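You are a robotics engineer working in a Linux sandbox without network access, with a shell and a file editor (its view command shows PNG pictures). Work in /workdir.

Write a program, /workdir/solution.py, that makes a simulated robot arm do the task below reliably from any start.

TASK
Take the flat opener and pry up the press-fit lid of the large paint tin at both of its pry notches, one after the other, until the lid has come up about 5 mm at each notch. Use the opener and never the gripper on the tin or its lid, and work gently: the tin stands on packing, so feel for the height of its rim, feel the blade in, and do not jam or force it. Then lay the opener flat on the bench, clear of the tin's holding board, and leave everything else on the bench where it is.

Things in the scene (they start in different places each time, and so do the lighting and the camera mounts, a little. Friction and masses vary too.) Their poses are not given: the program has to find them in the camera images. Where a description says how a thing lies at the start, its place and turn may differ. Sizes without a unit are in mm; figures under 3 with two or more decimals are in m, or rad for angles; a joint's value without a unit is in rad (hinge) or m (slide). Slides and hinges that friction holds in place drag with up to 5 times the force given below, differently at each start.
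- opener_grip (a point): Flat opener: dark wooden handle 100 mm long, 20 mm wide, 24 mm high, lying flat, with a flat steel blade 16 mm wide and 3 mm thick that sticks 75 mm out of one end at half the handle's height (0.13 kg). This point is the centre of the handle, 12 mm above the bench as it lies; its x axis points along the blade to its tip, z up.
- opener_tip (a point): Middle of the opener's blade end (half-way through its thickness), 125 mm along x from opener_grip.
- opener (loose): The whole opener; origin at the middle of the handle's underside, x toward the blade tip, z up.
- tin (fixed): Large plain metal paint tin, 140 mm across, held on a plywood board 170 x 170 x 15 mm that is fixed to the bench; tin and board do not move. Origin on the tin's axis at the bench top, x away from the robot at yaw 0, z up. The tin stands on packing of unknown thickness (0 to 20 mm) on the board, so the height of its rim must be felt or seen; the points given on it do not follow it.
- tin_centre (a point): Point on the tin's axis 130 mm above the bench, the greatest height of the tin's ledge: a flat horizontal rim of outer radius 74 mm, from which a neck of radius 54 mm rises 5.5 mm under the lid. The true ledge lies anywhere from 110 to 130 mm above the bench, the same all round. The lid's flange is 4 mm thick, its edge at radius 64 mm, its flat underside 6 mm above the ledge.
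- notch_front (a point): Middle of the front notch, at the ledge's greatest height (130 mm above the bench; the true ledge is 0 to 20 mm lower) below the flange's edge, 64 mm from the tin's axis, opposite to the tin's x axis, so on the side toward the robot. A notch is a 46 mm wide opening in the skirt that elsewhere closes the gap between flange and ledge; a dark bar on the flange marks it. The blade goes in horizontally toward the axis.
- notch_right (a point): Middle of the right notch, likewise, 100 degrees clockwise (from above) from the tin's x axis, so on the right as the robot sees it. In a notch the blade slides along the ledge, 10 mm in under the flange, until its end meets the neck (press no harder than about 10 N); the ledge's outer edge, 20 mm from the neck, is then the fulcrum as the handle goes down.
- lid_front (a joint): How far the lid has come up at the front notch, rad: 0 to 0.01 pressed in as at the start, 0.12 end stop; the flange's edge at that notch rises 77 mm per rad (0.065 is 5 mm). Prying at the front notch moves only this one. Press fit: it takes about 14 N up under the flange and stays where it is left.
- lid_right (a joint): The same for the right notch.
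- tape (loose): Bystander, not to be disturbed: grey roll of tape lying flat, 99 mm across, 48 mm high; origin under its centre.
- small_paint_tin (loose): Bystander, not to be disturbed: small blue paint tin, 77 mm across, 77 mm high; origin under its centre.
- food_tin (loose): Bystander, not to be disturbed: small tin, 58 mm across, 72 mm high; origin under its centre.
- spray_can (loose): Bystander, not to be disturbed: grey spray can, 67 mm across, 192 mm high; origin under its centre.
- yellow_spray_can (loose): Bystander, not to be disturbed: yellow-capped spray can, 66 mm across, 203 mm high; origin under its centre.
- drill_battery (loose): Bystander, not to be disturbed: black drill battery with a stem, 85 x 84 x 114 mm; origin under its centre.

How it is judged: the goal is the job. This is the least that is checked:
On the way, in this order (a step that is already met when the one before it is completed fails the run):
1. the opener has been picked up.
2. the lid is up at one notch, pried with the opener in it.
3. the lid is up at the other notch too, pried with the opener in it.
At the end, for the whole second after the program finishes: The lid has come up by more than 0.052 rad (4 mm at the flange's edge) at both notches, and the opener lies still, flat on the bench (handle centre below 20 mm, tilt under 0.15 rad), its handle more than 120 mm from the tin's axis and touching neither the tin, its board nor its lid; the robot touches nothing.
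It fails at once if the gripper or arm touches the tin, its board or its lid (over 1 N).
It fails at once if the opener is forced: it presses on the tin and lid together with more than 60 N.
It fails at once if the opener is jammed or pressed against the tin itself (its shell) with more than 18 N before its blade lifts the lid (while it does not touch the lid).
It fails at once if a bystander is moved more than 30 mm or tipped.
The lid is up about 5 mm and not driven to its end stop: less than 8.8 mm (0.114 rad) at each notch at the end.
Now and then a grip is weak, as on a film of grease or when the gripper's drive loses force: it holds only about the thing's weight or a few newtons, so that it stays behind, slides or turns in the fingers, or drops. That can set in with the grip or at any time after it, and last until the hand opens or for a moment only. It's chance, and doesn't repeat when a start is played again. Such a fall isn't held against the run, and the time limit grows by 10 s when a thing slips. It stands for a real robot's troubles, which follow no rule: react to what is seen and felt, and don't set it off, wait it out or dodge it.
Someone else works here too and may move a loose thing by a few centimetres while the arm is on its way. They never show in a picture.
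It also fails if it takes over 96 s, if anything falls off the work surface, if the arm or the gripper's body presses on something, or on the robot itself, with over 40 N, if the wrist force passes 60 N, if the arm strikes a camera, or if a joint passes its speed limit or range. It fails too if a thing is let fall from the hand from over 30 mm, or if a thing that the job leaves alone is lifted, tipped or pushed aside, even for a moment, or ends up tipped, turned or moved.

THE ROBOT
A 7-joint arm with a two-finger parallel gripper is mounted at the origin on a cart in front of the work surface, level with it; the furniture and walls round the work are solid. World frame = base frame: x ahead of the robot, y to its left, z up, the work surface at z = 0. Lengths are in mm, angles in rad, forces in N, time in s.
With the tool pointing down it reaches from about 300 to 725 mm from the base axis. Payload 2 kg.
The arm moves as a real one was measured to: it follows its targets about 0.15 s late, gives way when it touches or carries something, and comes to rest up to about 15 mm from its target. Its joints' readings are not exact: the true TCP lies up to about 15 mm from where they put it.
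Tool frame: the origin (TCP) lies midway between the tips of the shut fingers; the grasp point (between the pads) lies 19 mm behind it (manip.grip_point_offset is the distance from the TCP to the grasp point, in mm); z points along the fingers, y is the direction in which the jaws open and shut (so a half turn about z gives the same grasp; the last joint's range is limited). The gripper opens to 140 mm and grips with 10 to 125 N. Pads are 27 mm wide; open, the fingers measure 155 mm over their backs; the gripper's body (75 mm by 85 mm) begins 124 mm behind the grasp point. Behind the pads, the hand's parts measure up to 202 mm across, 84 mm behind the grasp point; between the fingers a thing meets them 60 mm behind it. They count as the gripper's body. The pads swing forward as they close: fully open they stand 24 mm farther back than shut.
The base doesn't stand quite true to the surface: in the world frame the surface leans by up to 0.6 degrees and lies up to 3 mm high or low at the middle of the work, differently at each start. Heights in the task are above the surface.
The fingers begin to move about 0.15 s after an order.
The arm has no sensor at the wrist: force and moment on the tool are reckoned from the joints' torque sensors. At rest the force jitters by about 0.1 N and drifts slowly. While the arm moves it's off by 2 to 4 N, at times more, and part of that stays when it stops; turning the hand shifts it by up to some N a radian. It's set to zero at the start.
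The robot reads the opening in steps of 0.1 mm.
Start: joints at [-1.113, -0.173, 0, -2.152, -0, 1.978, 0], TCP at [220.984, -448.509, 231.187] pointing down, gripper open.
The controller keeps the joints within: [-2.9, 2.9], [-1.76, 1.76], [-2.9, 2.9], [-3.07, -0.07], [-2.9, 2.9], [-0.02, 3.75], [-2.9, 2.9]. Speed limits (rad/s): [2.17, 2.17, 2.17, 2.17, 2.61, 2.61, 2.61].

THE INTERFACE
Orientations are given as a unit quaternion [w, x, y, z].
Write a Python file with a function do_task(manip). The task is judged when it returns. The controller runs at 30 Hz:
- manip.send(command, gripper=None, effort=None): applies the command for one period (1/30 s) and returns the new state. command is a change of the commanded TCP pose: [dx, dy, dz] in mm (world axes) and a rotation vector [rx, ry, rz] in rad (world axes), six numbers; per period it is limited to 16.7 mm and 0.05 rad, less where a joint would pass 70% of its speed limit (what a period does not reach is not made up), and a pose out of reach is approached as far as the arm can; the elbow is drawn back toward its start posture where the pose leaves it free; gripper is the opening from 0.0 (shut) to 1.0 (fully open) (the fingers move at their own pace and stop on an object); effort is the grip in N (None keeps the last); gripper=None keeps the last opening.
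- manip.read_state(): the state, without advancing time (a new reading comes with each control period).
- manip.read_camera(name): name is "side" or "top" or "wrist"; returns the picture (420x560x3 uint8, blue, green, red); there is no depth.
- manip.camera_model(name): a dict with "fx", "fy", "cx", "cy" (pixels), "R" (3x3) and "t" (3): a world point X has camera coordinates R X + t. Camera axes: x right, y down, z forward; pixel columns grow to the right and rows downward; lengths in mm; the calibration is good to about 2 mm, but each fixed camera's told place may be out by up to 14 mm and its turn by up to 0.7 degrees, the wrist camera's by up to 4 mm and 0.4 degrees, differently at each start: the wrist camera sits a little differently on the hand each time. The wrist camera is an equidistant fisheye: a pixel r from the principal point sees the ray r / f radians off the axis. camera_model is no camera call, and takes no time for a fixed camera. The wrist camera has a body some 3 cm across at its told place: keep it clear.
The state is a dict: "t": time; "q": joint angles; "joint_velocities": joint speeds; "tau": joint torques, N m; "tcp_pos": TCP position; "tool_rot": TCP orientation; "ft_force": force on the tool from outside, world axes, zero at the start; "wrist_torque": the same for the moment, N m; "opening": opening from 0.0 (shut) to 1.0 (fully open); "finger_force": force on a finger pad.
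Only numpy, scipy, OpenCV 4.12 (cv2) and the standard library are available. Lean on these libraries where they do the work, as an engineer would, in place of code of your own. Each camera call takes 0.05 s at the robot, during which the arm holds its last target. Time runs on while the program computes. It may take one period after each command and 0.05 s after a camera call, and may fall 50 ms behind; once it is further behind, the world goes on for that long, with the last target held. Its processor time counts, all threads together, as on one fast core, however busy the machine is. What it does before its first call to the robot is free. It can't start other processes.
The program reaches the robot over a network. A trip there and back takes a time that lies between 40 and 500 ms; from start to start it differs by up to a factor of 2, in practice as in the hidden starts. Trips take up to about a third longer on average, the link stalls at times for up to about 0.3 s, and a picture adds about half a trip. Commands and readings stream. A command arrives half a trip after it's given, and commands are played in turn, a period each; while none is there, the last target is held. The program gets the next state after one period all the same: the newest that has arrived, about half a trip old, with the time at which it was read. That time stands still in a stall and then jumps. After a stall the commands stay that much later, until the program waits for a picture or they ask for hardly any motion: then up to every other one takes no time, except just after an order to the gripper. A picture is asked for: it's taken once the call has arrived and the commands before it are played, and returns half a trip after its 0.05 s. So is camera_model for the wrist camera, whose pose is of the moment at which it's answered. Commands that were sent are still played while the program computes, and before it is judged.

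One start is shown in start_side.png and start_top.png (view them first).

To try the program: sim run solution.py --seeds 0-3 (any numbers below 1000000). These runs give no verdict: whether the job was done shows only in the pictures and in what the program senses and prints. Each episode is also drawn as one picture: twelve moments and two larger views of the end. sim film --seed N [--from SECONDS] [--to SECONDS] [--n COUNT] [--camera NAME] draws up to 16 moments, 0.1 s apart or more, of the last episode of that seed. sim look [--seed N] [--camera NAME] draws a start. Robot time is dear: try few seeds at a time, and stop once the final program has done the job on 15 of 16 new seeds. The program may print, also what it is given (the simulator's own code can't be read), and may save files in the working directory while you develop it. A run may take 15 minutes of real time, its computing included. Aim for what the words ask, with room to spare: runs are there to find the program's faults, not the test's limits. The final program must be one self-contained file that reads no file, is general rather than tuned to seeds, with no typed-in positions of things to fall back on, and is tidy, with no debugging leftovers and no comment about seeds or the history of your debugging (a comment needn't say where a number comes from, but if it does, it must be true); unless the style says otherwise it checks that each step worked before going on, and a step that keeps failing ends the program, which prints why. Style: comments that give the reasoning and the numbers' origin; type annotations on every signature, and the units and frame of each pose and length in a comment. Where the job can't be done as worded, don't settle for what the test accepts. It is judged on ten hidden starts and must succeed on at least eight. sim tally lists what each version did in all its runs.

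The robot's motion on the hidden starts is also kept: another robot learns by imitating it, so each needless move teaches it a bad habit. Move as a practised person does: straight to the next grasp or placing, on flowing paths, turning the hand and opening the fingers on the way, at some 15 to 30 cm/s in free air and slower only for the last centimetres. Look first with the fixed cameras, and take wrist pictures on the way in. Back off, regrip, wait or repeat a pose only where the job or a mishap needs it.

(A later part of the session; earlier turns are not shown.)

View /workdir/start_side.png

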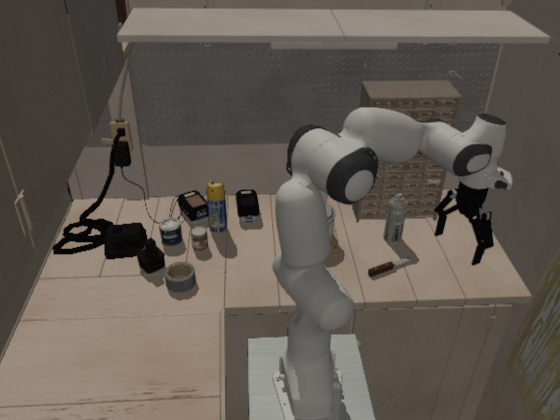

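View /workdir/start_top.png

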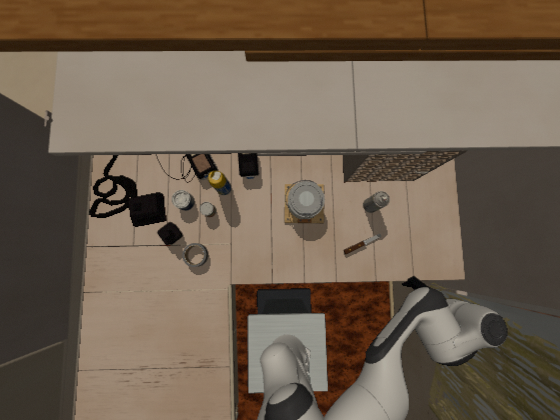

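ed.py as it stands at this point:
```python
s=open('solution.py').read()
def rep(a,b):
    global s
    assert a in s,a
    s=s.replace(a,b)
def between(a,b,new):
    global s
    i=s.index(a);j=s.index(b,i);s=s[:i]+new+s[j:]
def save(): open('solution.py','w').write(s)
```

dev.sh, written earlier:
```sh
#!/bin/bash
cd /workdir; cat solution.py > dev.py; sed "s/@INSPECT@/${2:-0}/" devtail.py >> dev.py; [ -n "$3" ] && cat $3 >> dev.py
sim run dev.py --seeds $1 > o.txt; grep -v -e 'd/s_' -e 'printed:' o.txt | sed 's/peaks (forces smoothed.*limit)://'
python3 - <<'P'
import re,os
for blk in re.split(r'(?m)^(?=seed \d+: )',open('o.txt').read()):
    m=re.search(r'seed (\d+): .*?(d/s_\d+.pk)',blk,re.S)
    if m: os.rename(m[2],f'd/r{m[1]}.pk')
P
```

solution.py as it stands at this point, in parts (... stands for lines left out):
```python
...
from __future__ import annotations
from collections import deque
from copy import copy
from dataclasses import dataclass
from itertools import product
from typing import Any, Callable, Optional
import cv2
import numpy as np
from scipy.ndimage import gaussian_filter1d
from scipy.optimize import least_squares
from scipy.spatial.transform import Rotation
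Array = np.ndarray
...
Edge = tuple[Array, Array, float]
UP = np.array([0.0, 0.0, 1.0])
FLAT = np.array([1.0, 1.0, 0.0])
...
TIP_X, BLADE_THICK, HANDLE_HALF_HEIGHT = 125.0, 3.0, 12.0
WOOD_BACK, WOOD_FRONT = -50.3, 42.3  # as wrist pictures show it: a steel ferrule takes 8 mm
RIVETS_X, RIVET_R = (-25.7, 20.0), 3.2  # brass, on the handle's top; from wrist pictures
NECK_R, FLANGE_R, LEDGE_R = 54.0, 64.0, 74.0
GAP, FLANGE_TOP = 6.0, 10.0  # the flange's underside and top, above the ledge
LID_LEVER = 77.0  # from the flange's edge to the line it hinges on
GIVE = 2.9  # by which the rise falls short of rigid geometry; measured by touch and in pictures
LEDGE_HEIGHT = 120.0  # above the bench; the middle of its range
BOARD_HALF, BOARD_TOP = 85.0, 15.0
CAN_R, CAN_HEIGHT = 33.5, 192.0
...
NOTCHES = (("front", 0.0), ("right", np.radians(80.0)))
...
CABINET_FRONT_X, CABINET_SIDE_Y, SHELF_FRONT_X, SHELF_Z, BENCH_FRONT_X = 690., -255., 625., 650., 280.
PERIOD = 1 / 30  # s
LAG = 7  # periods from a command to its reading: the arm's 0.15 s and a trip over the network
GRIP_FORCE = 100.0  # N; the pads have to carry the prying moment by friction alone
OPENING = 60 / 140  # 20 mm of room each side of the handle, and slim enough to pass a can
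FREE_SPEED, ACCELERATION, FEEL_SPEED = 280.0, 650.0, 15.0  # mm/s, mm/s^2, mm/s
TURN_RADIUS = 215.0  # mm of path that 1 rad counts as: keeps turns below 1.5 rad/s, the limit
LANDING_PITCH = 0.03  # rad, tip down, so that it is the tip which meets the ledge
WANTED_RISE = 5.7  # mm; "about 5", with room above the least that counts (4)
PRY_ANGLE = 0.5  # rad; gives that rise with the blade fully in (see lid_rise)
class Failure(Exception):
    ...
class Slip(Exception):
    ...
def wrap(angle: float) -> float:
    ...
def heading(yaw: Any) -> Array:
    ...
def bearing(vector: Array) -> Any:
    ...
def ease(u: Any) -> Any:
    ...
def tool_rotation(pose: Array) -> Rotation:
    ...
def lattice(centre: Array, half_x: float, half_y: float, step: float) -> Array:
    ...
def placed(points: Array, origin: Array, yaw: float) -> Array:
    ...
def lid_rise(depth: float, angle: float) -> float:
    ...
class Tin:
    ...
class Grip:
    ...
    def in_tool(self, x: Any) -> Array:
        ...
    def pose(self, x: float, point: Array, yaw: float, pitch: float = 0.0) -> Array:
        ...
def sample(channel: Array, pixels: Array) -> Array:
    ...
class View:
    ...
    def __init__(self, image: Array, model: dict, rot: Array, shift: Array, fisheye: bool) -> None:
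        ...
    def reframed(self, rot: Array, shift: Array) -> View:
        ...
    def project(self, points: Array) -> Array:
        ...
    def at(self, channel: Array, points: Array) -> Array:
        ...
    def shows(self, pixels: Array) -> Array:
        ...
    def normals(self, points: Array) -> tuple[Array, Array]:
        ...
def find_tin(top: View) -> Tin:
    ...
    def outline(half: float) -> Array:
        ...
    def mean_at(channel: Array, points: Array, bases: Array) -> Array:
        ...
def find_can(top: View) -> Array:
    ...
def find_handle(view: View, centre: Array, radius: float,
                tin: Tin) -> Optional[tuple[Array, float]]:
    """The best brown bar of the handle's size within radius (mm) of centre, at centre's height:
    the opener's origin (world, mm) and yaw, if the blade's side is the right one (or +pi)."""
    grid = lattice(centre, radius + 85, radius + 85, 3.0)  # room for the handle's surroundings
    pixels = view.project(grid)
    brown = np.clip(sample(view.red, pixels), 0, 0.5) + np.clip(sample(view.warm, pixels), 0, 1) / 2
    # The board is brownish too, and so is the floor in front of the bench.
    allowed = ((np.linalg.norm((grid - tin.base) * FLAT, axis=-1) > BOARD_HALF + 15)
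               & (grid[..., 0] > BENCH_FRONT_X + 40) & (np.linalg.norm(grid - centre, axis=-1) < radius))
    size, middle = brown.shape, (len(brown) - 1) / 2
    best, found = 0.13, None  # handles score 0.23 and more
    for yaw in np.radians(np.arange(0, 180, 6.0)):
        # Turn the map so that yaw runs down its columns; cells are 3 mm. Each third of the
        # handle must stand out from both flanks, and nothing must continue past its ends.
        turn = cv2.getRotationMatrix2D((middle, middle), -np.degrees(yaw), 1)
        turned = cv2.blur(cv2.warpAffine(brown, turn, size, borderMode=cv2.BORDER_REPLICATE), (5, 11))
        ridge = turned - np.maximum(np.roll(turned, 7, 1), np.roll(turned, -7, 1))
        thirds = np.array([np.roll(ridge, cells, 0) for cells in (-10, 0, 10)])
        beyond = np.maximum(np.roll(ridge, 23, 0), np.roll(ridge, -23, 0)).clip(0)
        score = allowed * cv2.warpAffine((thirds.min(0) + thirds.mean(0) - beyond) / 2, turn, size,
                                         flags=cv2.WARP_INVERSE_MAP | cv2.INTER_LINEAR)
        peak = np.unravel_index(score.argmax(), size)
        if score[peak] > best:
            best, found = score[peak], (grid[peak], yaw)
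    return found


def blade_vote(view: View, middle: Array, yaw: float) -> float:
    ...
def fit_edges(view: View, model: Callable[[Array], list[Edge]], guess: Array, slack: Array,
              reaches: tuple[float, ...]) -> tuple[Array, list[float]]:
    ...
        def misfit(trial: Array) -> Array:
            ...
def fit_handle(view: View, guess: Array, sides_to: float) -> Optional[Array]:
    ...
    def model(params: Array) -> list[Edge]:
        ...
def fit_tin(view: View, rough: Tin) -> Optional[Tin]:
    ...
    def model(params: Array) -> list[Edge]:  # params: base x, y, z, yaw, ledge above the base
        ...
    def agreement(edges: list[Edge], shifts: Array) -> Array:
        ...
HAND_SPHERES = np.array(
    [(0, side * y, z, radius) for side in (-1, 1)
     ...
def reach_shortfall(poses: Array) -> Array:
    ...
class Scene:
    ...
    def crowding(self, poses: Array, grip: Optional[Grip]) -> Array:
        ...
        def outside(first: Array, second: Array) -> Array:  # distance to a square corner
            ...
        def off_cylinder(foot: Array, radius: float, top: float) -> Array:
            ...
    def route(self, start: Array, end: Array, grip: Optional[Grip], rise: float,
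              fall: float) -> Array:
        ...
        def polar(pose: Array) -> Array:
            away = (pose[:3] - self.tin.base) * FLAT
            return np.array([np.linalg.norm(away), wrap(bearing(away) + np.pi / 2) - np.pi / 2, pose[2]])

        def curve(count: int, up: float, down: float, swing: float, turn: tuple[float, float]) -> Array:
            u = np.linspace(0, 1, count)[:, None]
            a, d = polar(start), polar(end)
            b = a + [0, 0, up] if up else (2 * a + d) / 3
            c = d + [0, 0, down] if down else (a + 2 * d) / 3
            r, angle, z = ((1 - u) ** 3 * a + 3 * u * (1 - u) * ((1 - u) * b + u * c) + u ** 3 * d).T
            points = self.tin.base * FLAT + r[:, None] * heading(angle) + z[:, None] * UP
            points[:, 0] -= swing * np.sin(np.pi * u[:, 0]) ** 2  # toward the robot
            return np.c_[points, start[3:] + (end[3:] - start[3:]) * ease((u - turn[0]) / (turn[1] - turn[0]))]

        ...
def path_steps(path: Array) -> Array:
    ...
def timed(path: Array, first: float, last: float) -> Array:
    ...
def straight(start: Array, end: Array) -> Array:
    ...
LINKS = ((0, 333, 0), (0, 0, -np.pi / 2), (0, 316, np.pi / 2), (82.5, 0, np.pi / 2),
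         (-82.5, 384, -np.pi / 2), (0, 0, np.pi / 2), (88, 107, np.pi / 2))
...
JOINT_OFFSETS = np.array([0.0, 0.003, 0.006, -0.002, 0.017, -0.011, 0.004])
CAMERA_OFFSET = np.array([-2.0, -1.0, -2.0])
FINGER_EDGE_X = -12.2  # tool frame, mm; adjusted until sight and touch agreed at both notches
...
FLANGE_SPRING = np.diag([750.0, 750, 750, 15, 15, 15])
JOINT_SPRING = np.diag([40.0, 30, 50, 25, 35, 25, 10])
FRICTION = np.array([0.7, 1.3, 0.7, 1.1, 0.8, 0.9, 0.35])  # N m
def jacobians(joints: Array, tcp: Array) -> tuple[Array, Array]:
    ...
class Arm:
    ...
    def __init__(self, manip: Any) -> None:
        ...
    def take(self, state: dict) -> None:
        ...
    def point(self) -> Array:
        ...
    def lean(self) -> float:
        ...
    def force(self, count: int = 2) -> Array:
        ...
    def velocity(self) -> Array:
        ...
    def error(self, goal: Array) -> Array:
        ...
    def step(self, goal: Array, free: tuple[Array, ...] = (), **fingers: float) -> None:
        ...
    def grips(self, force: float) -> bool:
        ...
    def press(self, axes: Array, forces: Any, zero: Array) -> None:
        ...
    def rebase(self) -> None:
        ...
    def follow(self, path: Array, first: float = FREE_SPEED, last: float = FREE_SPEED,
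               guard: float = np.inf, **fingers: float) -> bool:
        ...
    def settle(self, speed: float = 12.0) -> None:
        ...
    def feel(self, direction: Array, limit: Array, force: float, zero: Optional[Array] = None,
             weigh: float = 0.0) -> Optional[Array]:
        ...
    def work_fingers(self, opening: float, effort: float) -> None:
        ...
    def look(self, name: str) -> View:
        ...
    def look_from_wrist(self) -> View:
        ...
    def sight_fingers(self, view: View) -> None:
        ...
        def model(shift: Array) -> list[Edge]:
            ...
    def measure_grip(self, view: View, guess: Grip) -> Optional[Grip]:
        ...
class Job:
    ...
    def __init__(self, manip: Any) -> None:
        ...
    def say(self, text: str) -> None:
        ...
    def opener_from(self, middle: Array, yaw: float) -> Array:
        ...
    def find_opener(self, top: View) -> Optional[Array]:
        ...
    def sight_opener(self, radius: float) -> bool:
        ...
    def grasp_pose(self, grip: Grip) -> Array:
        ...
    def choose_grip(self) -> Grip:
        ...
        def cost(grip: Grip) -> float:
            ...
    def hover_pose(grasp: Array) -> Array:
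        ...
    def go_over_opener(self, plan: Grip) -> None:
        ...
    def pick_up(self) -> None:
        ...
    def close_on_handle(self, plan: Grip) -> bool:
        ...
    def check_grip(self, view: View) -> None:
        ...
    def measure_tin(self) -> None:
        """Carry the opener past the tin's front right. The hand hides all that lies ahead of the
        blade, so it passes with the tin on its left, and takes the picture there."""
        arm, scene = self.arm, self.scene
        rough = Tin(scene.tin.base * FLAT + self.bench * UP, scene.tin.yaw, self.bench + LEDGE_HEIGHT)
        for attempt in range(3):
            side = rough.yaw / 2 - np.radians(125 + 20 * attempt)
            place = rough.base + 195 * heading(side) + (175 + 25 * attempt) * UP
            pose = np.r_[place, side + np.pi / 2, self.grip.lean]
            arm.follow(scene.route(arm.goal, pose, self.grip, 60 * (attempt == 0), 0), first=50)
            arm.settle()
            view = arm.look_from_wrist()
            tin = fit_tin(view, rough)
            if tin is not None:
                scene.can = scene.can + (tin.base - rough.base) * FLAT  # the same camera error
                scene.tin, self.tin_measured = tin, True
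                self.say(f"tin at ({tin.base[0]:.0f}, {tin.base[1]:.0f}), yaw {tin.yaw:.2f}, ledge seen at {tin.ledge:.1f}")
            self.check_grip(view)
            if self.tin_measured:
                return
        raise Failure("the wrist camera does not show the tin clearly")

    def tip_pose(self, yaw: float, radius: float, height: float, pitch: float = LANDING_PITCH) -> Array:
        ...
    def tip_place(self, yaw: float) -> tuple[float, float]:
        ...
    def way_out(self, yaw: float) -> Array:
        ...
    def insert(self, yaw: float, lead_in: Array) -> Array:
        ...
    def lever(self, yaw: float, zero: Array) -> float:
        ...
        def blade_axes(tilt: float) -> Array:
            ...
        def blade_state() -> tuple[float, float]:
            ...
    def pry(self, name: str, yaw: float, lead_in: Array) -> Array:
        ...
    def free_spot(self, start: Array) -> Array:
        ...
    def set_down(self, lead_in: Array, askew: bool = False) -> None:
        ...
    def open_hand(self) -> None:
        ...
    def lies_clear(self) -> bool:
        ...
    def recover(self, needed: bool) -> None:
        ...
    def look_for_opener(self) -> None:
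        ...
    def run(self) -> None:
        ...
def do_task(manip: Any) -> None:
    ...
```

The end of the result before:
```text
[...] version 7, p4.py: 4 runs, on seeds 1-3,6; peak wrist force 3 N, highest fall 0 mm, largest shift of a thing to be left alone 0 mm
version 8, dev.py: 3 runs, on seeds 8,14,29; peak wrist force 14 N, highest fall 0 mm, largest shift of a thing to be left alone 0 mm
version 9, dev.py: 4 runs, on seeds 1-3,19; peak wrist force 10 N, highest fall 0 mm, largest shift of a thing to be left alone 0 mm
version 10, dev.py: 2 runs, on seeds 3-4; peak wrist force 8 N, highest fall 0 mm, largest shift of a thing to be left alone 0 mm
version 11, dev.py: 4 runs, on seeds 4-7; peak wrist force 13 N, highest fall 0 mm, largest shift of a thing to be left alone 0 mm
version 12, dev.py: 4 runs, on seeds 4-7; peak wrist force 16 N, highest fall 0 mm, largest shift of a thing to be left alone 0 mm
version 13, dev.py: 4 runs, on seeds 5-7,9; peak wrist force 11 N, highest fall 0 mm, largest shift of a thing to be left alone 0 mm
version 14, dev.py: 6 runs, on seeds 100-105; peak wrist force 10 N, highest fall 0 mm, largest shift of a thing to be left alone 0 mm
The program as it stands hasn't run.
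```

```bash
cd /workdir && cat -n solution.py | sed -n '714,762p;996,1200p'
```

```text
   714	    def work_fingers(self, opening: float, effort: float) -> None:
   715	        """Open or shut the fingers, holding the pose, and wait until they have stopped."""
   716	        self.step(self.goal, gripper=opening, effort=effort)
   717	        start = self.state["opening"]
   718	        for period in range(60):
   719	            self.step(self.goal)
   720	            recent = [state["opening"] for state in list(self.track)[-4:]]
   721	            if np.ptp(recent) < 0.002 and (abs(recent[-1] - start) > 0.01 or period > 30):
   722	                return
   723	
   724	    def look(self, name: str) -> View:
   725	        """A fixed camera's picture, in the world."""
   726	        model = self.manip.camera_model(name)
   727	        return View(self.manip.read_camera(name), model, model["R"], model["t"], False)
   728	
   729	    def look_from_wrist(self) -> View:
   730	        """A wrist picture, in the world. The state that arrives with it is of about the same
   731	        moment, and saves a trip for the camera's pose."""
   732	        image = self.manip.read_camera("wrist")
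   733	        self.take(self.manip.read_state())
   734	        rot = self.mount_rot @ self.rotation.inv().as_matrix()
   735	        return View(image, self.lens, rot, self.mount_shift - rot @ self.position, True)
   736	
   737	    def sight_fingers(self, view: View) -> None:
   738	        """Correct the camera's mount along the tool's x by where a wrist picture shows the finger
   739	        tips at OPENING, where they have swung back by 4 mm. Uncorrected, that error would count
   740	        nearly twice at the right notch, where the hand faces the other way than it saw the tin."""
   741	        tips = [np.linspace([FINGER_EDGE_X, y, -4], [FINGER_EDGE_X, y + 4, -4], 5) for y in (-35, 31)]
   742	        black = -view.light
   743	
   744	        def model(shift: Array) -> list[Edge]:
   745	            return [(tip + [shift[0], 0, 0], black, 0.5) for tip in tips]
   746	
   747	        shift, shares = fit_edges(view.reframed(self.mount_rot, self.mount_shift), model,
   748	                                  np.zeros(1), np.array([10.0]), (10, 3))
   749	        if max(shares) > 0.5:
   750	            self.mount_shift = self.mount_shift + shift[0] * self.mount_rot[:, 0]
   751	
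   752	    def measure_grip(self, view: View, guess: Grip) -> Optional[Grip]:
   753	        """Where the handle sits in a wrist picture, if the blade is level at guess's lean."""
   754	        rot = self.mount_rot @ tool_rotation(np.array([0, 0, 0, 0, guess.lean])).inv().as_matrix()
   755	        params = fit_handle(view.reframed(rot, self.mount_shift), np.r_[guess.centre, 0.0],
   756	                            sides_to=-guess.centre[0] - 22)  # the fingers hide the rest
   757	        return None if params is None else Grip(params[:3], guess.lean)
   758	
   759	
   760	# ------------------------------------------------------------------------------------- the job
   761	
   762	class Job:
   996	        fulcrum = arm.point() - full * inward - BLADE_THICK / 2 * UP
   997	
   998	        def blade_axes(tilt: float) -> Array:
   999	            return np.array([np.cos(tilt) * inward + np.sin(tilt) * UP,
  1000	                             np.cos(tilt) * UP - np.sin(tilt) * inward])
  1001	
  1002	        def blade_state() -> tuple[float, float]:
  1003	            """The blade's depth past the fulcrum (mm) and its tilt (rad)."""
  1004	            tilt = grip.lean - arm.lean()
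  1005	            depth, above = blade_axes(tilt) @ (arm.point() - fulcrum)
  1006	            # Ledge and lid hold the blade: if it seems to leave them, it moves in the fingers.
  1007	            if abs(above - BLADE_THICK / 2) > 5 or depth > full + 9:
  1008	                raise Slip("the opener gives way in the fingers")
  1009	            return min(depth, full / np.cos(tilt)), tilt  # no deeper than the neck lets it
  1010	
  1011	        arm.rebase()
  1012	        angle, rate = grip.lean - arm.goal[4], 0.0
  1013	        for _ in range(180):
  1014	            depth, tilt = blade_state()
  1015	            left = WANTED_RISE - lid_rise(depth, tilt)
  1016	            if left < 0.3 or tilt > PRY_ANGLE + 0.12 or depth < full - 6:
  1017	                break
  1018	            # The arm follows late, so only creep on once the command is past the angle that is
  1019	            # still needed (the lid rises some 25 mm per rad).
  1020	            ahead = angle - tilt - left / 25
  1021	            rate = min(rate + 1.0 * PERIOD, np.interp(ahead, [-0.05, 0.02], [0.32, 0.03]))
  1022	            angle += rate * PERIOD * (arm.stale < 2)
  1023	            # The steeper the blade, the harder the lid squeezes it out, so the harder the push.
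  1024	            arm.press(blade_axes(tilt), np.array([np.interp(tilt, [0.2, 0.42], [4.0, 8.0]), -1.5]), zero)
  1025	            tip = fulcrum + [full / np.cos(angle), BLADE_THICK / 2] @ blade_axes(angle)
  1026	            arm.step(grip.pose(TIP_X, tip, yaw, -angle), (inward, UP))
  1027	        self.check_grip(arm.look_from_wrist())
  1028	        return lid_rise(*blade_state())
  1029	
  1030	    def pry(self, name: str, yaw: float, lead_in: Array) -> Array:
  1031	        """Raise the lid at one notch, coming by lead_in. Returns the path out of the notch."""
  1032	        for _ in range(3):
  1033	            rise = self.lever(yaw, self.insert(yaw, lead_in))
  1034	            self.say(f"{name} notch: lid up {rise:.1f} mm")
  1035	            lead_in = self.way_out(yaw)
  1036	            if rise > WANTED_RISE - 0.8:
  1037	                return lead_in
  1038	        raise Failure(f"the lid does not come up at the {name} notch")
  1039	
  1040	    # Laying the opener down.
  1041	
  1042	    def free_spot(self, start: Array) -> Array:
  1043	        """The pose near start that lays the opener on free bench, to the right of the tin."""
  1044	        tin, grip = self.scene.tin, self.grip
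  1045	        spots = lattice(np.r_[start[:2], self.bench + HANDLE_HALF_HEIGHT], 160, 300, 20.0).reshape(-1, 3)
  1046	        spots = spots[(spots[:, 0] > BENCH_FRONT_X + TIP_X - 20) & (spots[:, 1] < tin.base[1] - 150)]
  1047	        poses = np.concatenate([grip.pose(0.0, np.zeros(3), start[3] + turn) + np.pad(spots, ((0, 0), (0, 2)))
  1048	                                for turn in (-0.6, -0.3, 0.0, 0.3, 0.6)])
  1049	        poses = poses[np.abs(poses[:, 3] - bearing(poses)) < 2.7]  # the last joint's range
  1050	        travel = np.linalg.norm((poses - start)[:, [0, 1, 3]] * [1, 1, 100], axis=1)
  1051	        return poses[(travel + self.scene.crowding(poses, grip)).argmin()]
  1052	
  1053	    def set_down(self, lead_in: Array, askew: bool = False) -> None:
  1054	        """Go by lead_in to a free spot, lower the opener until the bench is felt, and open the
  1055	        hand. If it may sit askew in the fingers, one of its ends can touch early."""
  1056	        arm, grip = self.arm, self.grip
  1057	        over = self.bench + HANDLE_HALF_HEIGHT - grip.centre[2] + 8  # z at which feeling begins
  1058	        if lead_in[-1, 2] > self.bench + 50:  # else it has hardly left the place where it lay
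  1059	            spot = self.free_spot(lead_in[-1])
  1060	            onward = self.scene.route(lead_in[-1], np.r_[spot[:2], over, spot[3:]], grip, 0, 70)
  1061	            arm.follow(np.r_[lead_in, onward[onward[:, 2] > over + 30] if askew else onward],
  1062	                       first=30, last=FREE_SPEED if askew else FEEL_SPEED)
  1063	        if askew:
  1064	            below = np.r_[arm.goal[:2], min(over, arm.goal[2]), arm.goal[3], grip.lean]
  1065	            if not arm.follow(straight(arm.goal, below), first=20, last=FEEL_SPEED, guard=4):
  1066	                arm.step(arm.goal, effort=10.0)  # the least: lets the bench turn it flat
  1067	        arm.focus = grip.in_tool(0.0)
  1068	        if arm.feel(-UP, (self.bench - 8) * UP, 4.0 if askew else 2.5) is None:
  1069	            raise Failure("no bench is felt under the opener")
  1070	        arm.rebase()
  1071	        if not askew:
  1072	            self.bench = arm.point()[2] - HANDLE_HALF_HEIGHT
  1073	        self.open_hand()
  1074	
  1075	    def open_hand(self) -> None:
  1076	        """Open the fingers, and note that the opener should lie below them."""
  1077	        arm = self.arm
  1078	        arm.focus, arm.least_grip = self.grip.in_tool(0.0), None
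  1079	        self.opener = np.r_[arm.point()[:2], self.bench + HANDLE_HALF_HEIGHT, arm.goal[3]]
  1080	        arm.focus, self.grip = np.zeros(3), None
  1081	        arm.work_fingers(OPENING, GRIP_FORCE)
  1082	
  1083	    def lies_clear(self) -> bool:
  1084	        """Whether the opener, as last seen, lies on the bench and clear of the board."""
  1085	        tin = self.scene.tin
  1086	        points = placed(np.linspace([WOOD_BACK, 0, 0], [TIP_X, 0, 0], 15), self.opener[:3], self.opener[3])
  1087	        on_board = np.abs(placed(points - tin.base, np.zeros(3), -tin.yaw)[:, :2]).max(1)
  1088	        return (on_board.min() > BOARD_HALF + 12 and self.opener[2] < self.bench + 20
  1089	                and np.linalg.norm((self.opener[:3] - tin.base) * FLAT) > 130)
  1090	
  1091	    def recover(self, needed: bool) -> None:
  1092	        """After a slip, get the opener back onto the bench. If it is still needed and lies between
  1093	        the fingers, grasp it anew right there."""
  1094	        arm, tin, grip = self.arm, self.scene.tin, self.grip
  1095	        arm.least_grip = None
  1096	        tip = arm.point()
  1097	        if np.linalg.norm((tip - tin.base) * FLAT) < LEDGE_R + 10 and tip[2] < tin.ledge + FLANGE_TOP + 5:
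  1098	            arm.follow(self.way_out(arm.goal[3]), first=30)
  1099	        try:
  1100	            arm.least_grip = 0.0
  1101	            self.set_down(arm.goal[None], askew=True)
  1102	        except Slip:
  1103	            self.say("the opener is out of the hand")
  1104	            self.open_hand()
  1105	        else:
  1106	            if needed:
  1107	                self.close_on_handle(grip)
  1108	
  1109	    def look_for_opener(self) -> None:
  1110	        """Rise clear and find the opener: below the hand, or else from the fixed cameras."""
  1111	        arm = self.arm
  1112	        if arm.goal[2] < self.bench + 60:
  1113	            arm.follow(straight(arm.goal, arm.goal + 100 * np.r_[UP, 0, 0]), first=60)
  1114	        arm.settle(20)
  1115	        if self.sight_opener(220):
  1116	            return
  1117	        for _ in range(2):
  1118	            opener = self.find_opener(arm.look("top"))
  1119	            if opener is not None:
  1120	                self.opener = opener
  1121	                return
  1122	            arm.follow(self.scene.route(arm.goal, self.start, None, 60, 0))  # out of their view
  1123	            arm.settle(20)
  1124	        raise Failure("the opener is nowhere to be seen")
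  1125	
  1126	    def run(self) -> None:
  1127	        """The whole job. After a slip it goes on with the notches that are left."""
  1128	        if self.opener is None:
  1129	            raise Failure("the top camera does not show the opener")
  1130	        notches = list(NOTCHES)
  1131	        for _ in range(5):
  1132	            try:
  1133	                if self.grip is None:
  1134	                    self.pick_up()
  1135	                if not self.tin_measured:
  1136	                    self.measure_tin()
  1137	                lead_in = self.arm.goal[None]
  1138	                while notches:
  1139	                    name, turn = notches[0]
  1140	                    lead_in = self.pry(name, self.scene.tin.yaw + turn, lead_in)
  1141	                    notches.pop(0)
  1142	                self.set_down(lead_in)
  1143	            except Slip as slip:
  1144	                self.say(f"slip: {slip}")
  1145	                self.recover(needed=bool(notches))
  1146	            if self.grip is None:
  1147	                self.look_for_opener()
  1148	                if not notches and self.lies_clear():
  1149	                    self.say("the opener lies on the bench: done")
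  1150	                    return
  1151	        raise Failure("the opener keeps slipping, or does not come to lie clear of the board")
  1152	
  1153	
  1154	def do_task(manip: Any) -> None:
  1155	    """Do the job, or print why it cannot be done."""
  1156	    try:
  1157	        Job(manip).run()
  1158	    except Failure as failure:
  1159	        print(f"Stopped: {failure}")
```

```bash
cd /workdir && awk 'length>104{print FILENAME": "FNR": "length}' solution.py; python3 - <<'P'
from ed import *
rep('''            return np.c_[points, start[3:] + (end[3:] - start[3:]) * ease((u - turn[0]) / (turn[1] - turn[0]))]
''','''            turned = ease((u - turn[0]) / (turn[1] - turn[0]))
            return np.c_[points, start[3:] + turned * (end[3:] - start[3:])]
''')
rep('''                self.say(f"tin at ({tin.base[0]:.0f}, {tin.base[1]:.0f}), yaw {tin.yaw:.2f}, ledge seen at {tin.ledge:.1f}")
''','''                self.say(f"tin at ({tin.base[0]:.0f}, {tin.base[1]:.0f}), yaw {tin.yaw:.2f}, "
                         f"ledge seen at {tin.ledge:.1f}")
''')
rep('''        poses = np.concatenate([grip.pose(0.0, np.zeros(3), start[3] + turn) + np.pad(spots, ((0, 0), (0, 2)))
                                for turn in (-0.6, -0.3, 0.0, 0.3, 0.6)])
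''','''        shifts = np.pad(spots, ((0, 0), (0, 2)))
        poses = np.concatenate([grip.pose(0.0, np.zeros(3), start[3] + turn) + shifts
                                for turn in (-0.6, -0.3, 0.0, 0.3, 0.6)])
''')
rep('''        spots = lattice(np.r_[start[:2], self.bench + HANDLE_HALF_HEIGHT], 160, 300, 20.0).reshape(-1, 3)
''','''        below = np.r_[start[:2], self.bench + HANDLE_HALF_HEIGHT]
        spots = lattice(below, 160, 300, 20.0).reshape(-1, 3)
''')
rep('''        points = placed(np.linspace([WOOD_BACK, 0, 0], [TIP_X, 0, 0], 15), self.opener[:3], self.opener[3])
''','''        axis = np.linspace([WOOD_BACK, 0, 0], [TIP_X, 0, 0], 15)
        points = placed(axis, self.opener[:3], self.opener[3])
''')
rep('''            arm.press(blade_axes(tilt), np.array([np.interp(tilt, [0.2, 0.42], [4.0, 8.0]), -1.5]), zero)
''','''            thrust = np.interp(tilt, [0.2, 0.42], [4.0, 8.0])
            arm.press(blade_axes(tilt), np.array([thrust, -1.5]), zero)
''')
rep('''        if np.linalg.norm((tip - tin.base) * FLAT) < LEDGE_R + 10 and tip[2] < tin.ledge + FLANGE_TOP + 5:
''','''        over_tin = np.linalg.norm((tip - tin.base) * FLAT) < LEDGE_R + 10
        if over_tin and tip[2] < tin.ledge + FLANGE_TOP + 5:
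''')
rep('''            return np.array([np.linalg.norm(away), wrap(bearing(away) + np.pi / 2) - np.pi / 2, pose[2]])
''','''            angle = wrap(bearing(away) + np.pi / 2) - np.pi / 2  # no jump on the opener's side
            return np.array([np.linalg.norm(away), angle, pose[2]])
''')
rep('''               & (grid[..., 0] > BENCH_FRONT_X + 40) & (np.linalg.norm(grid - centre, axis=-1) < radius))
''','''               & (grid[..., 0] > BENCH_FRONT_X + 40)
               & (np.linalg.norm(grid - centre, axis=-1) < radius))
''')
save()
P
awk 'length>104{print FNR": "length}' solution.py; python3 -m pyflakes solution.py; ./dev.sh 29,35,44,47 1 | grep -v -e ' grip \[' -e drawn
```

```text
solution.py: 265: 105
solution.py: 470: 105
solution.py: 480: 111
solution.py: 930: 124
solution.py: 1024: 105
solution.py: 1045: 105
solution.py: 1047: 110
solution.py: 1086: 107
solution.py: 1097: 106
seed 29: ran (33.57 s, 0.39 s of it while the program computed)
   {'wrist_N': 9.71, 'joint_speed': 0.6}
      5.7 s  opener grasped, hand leaning 0.36 rad
     10.1 s  tin at (494, 47), yaw -0.10, ledge seen at 113.6
     14.7 s  ledge felt -0.4 mm and neck -0.8 mm from where they were expected, after a slide of 14.4 mm
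     17.2 s  front notch: lid up 5.8 mm
     22.9 s  ledge felt +1.0 mm and neck +1.4 mm from where they were expected, after a slide of 14.0 mm
     25.3 s  right notch: lid up 6.0 mm
     29.6 s  the opener lies on the bench: done
seed 35: ran (34.11 s, 0.88 s of it while the program computed)
   {'wrist_N': 15.45, 'joint_speed': 0.52}; upsets: ['opener was moved 22 mm at 1.9 s']
      6.1 s  the grip is weak
      7.3 s  opener grasped, hand leaning 0.07 rad
     10.2 s  tin at (636, -54), yaw 0.15, ledge seen at 125.9
     15.1 s  ledge felt -2.3 mm and neck +0.5 mm from where they were expected, after a slide of 13.0 mm
     17.3 s  front notch: lid up 5.8 mm
     22.8 s  ledge felt +1.2 mm and neck -1.1 mm from where they were expected, after a slide of 15.9 mm
     25.2 s  right notch: lid up 6.0 mm
     29.8 s  the opener lies on the bench: done
seed 44: ran (34.16 s, 0.49 s of it while the program computed)
   {'wrist_N': 10.85, 'joint_speed': 0.43}
      5.9 s  opener grasped, hand leaning 0.31 rad
      9.1 s  tin at (555, 69), yaw 0.25, ledge seen at 126.4
     13.8 s  ledge felt -1.2 mm and neck +0.7 mm from where they were expected, after a slide of 13.9 mm
     16.5 s  front notch: lid up 5.5 mm
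     22.6 s  ledge felt +1.7 mm and neck -0.3 mm from where they were expected, after a slide of 14.4 mm
     25.6 s  right notch: lid up 5.9 mm
     29.9 s  the opener lies on the bench: done
seed 47: ran (31.12 s, 0.36 s of it while the program computed)
   {'wrist_N': 9.2, 'joint_speed': 0.47}
      5.1 s  opener grasped, hand leaning 0.30 rad
      8.0 s  tin at (639, 74), yaw -0.15, ledge seen at 119.0
     12.5 s  ledge felt -2.7 mm and neck +0.6 mm from where they were expected, after a slide of 13.7 mm
     14.9 s  front notch: lid up 5.7 mm
     20.4 s  ledge felt +0.3 mm and neck +0.4 mm from where they were expected, after a slide of 14.7 mm
     22.8 s  right notch: lid up 5.7 mm
     27.2 s  the opener lies on the bench: done
4 run
```

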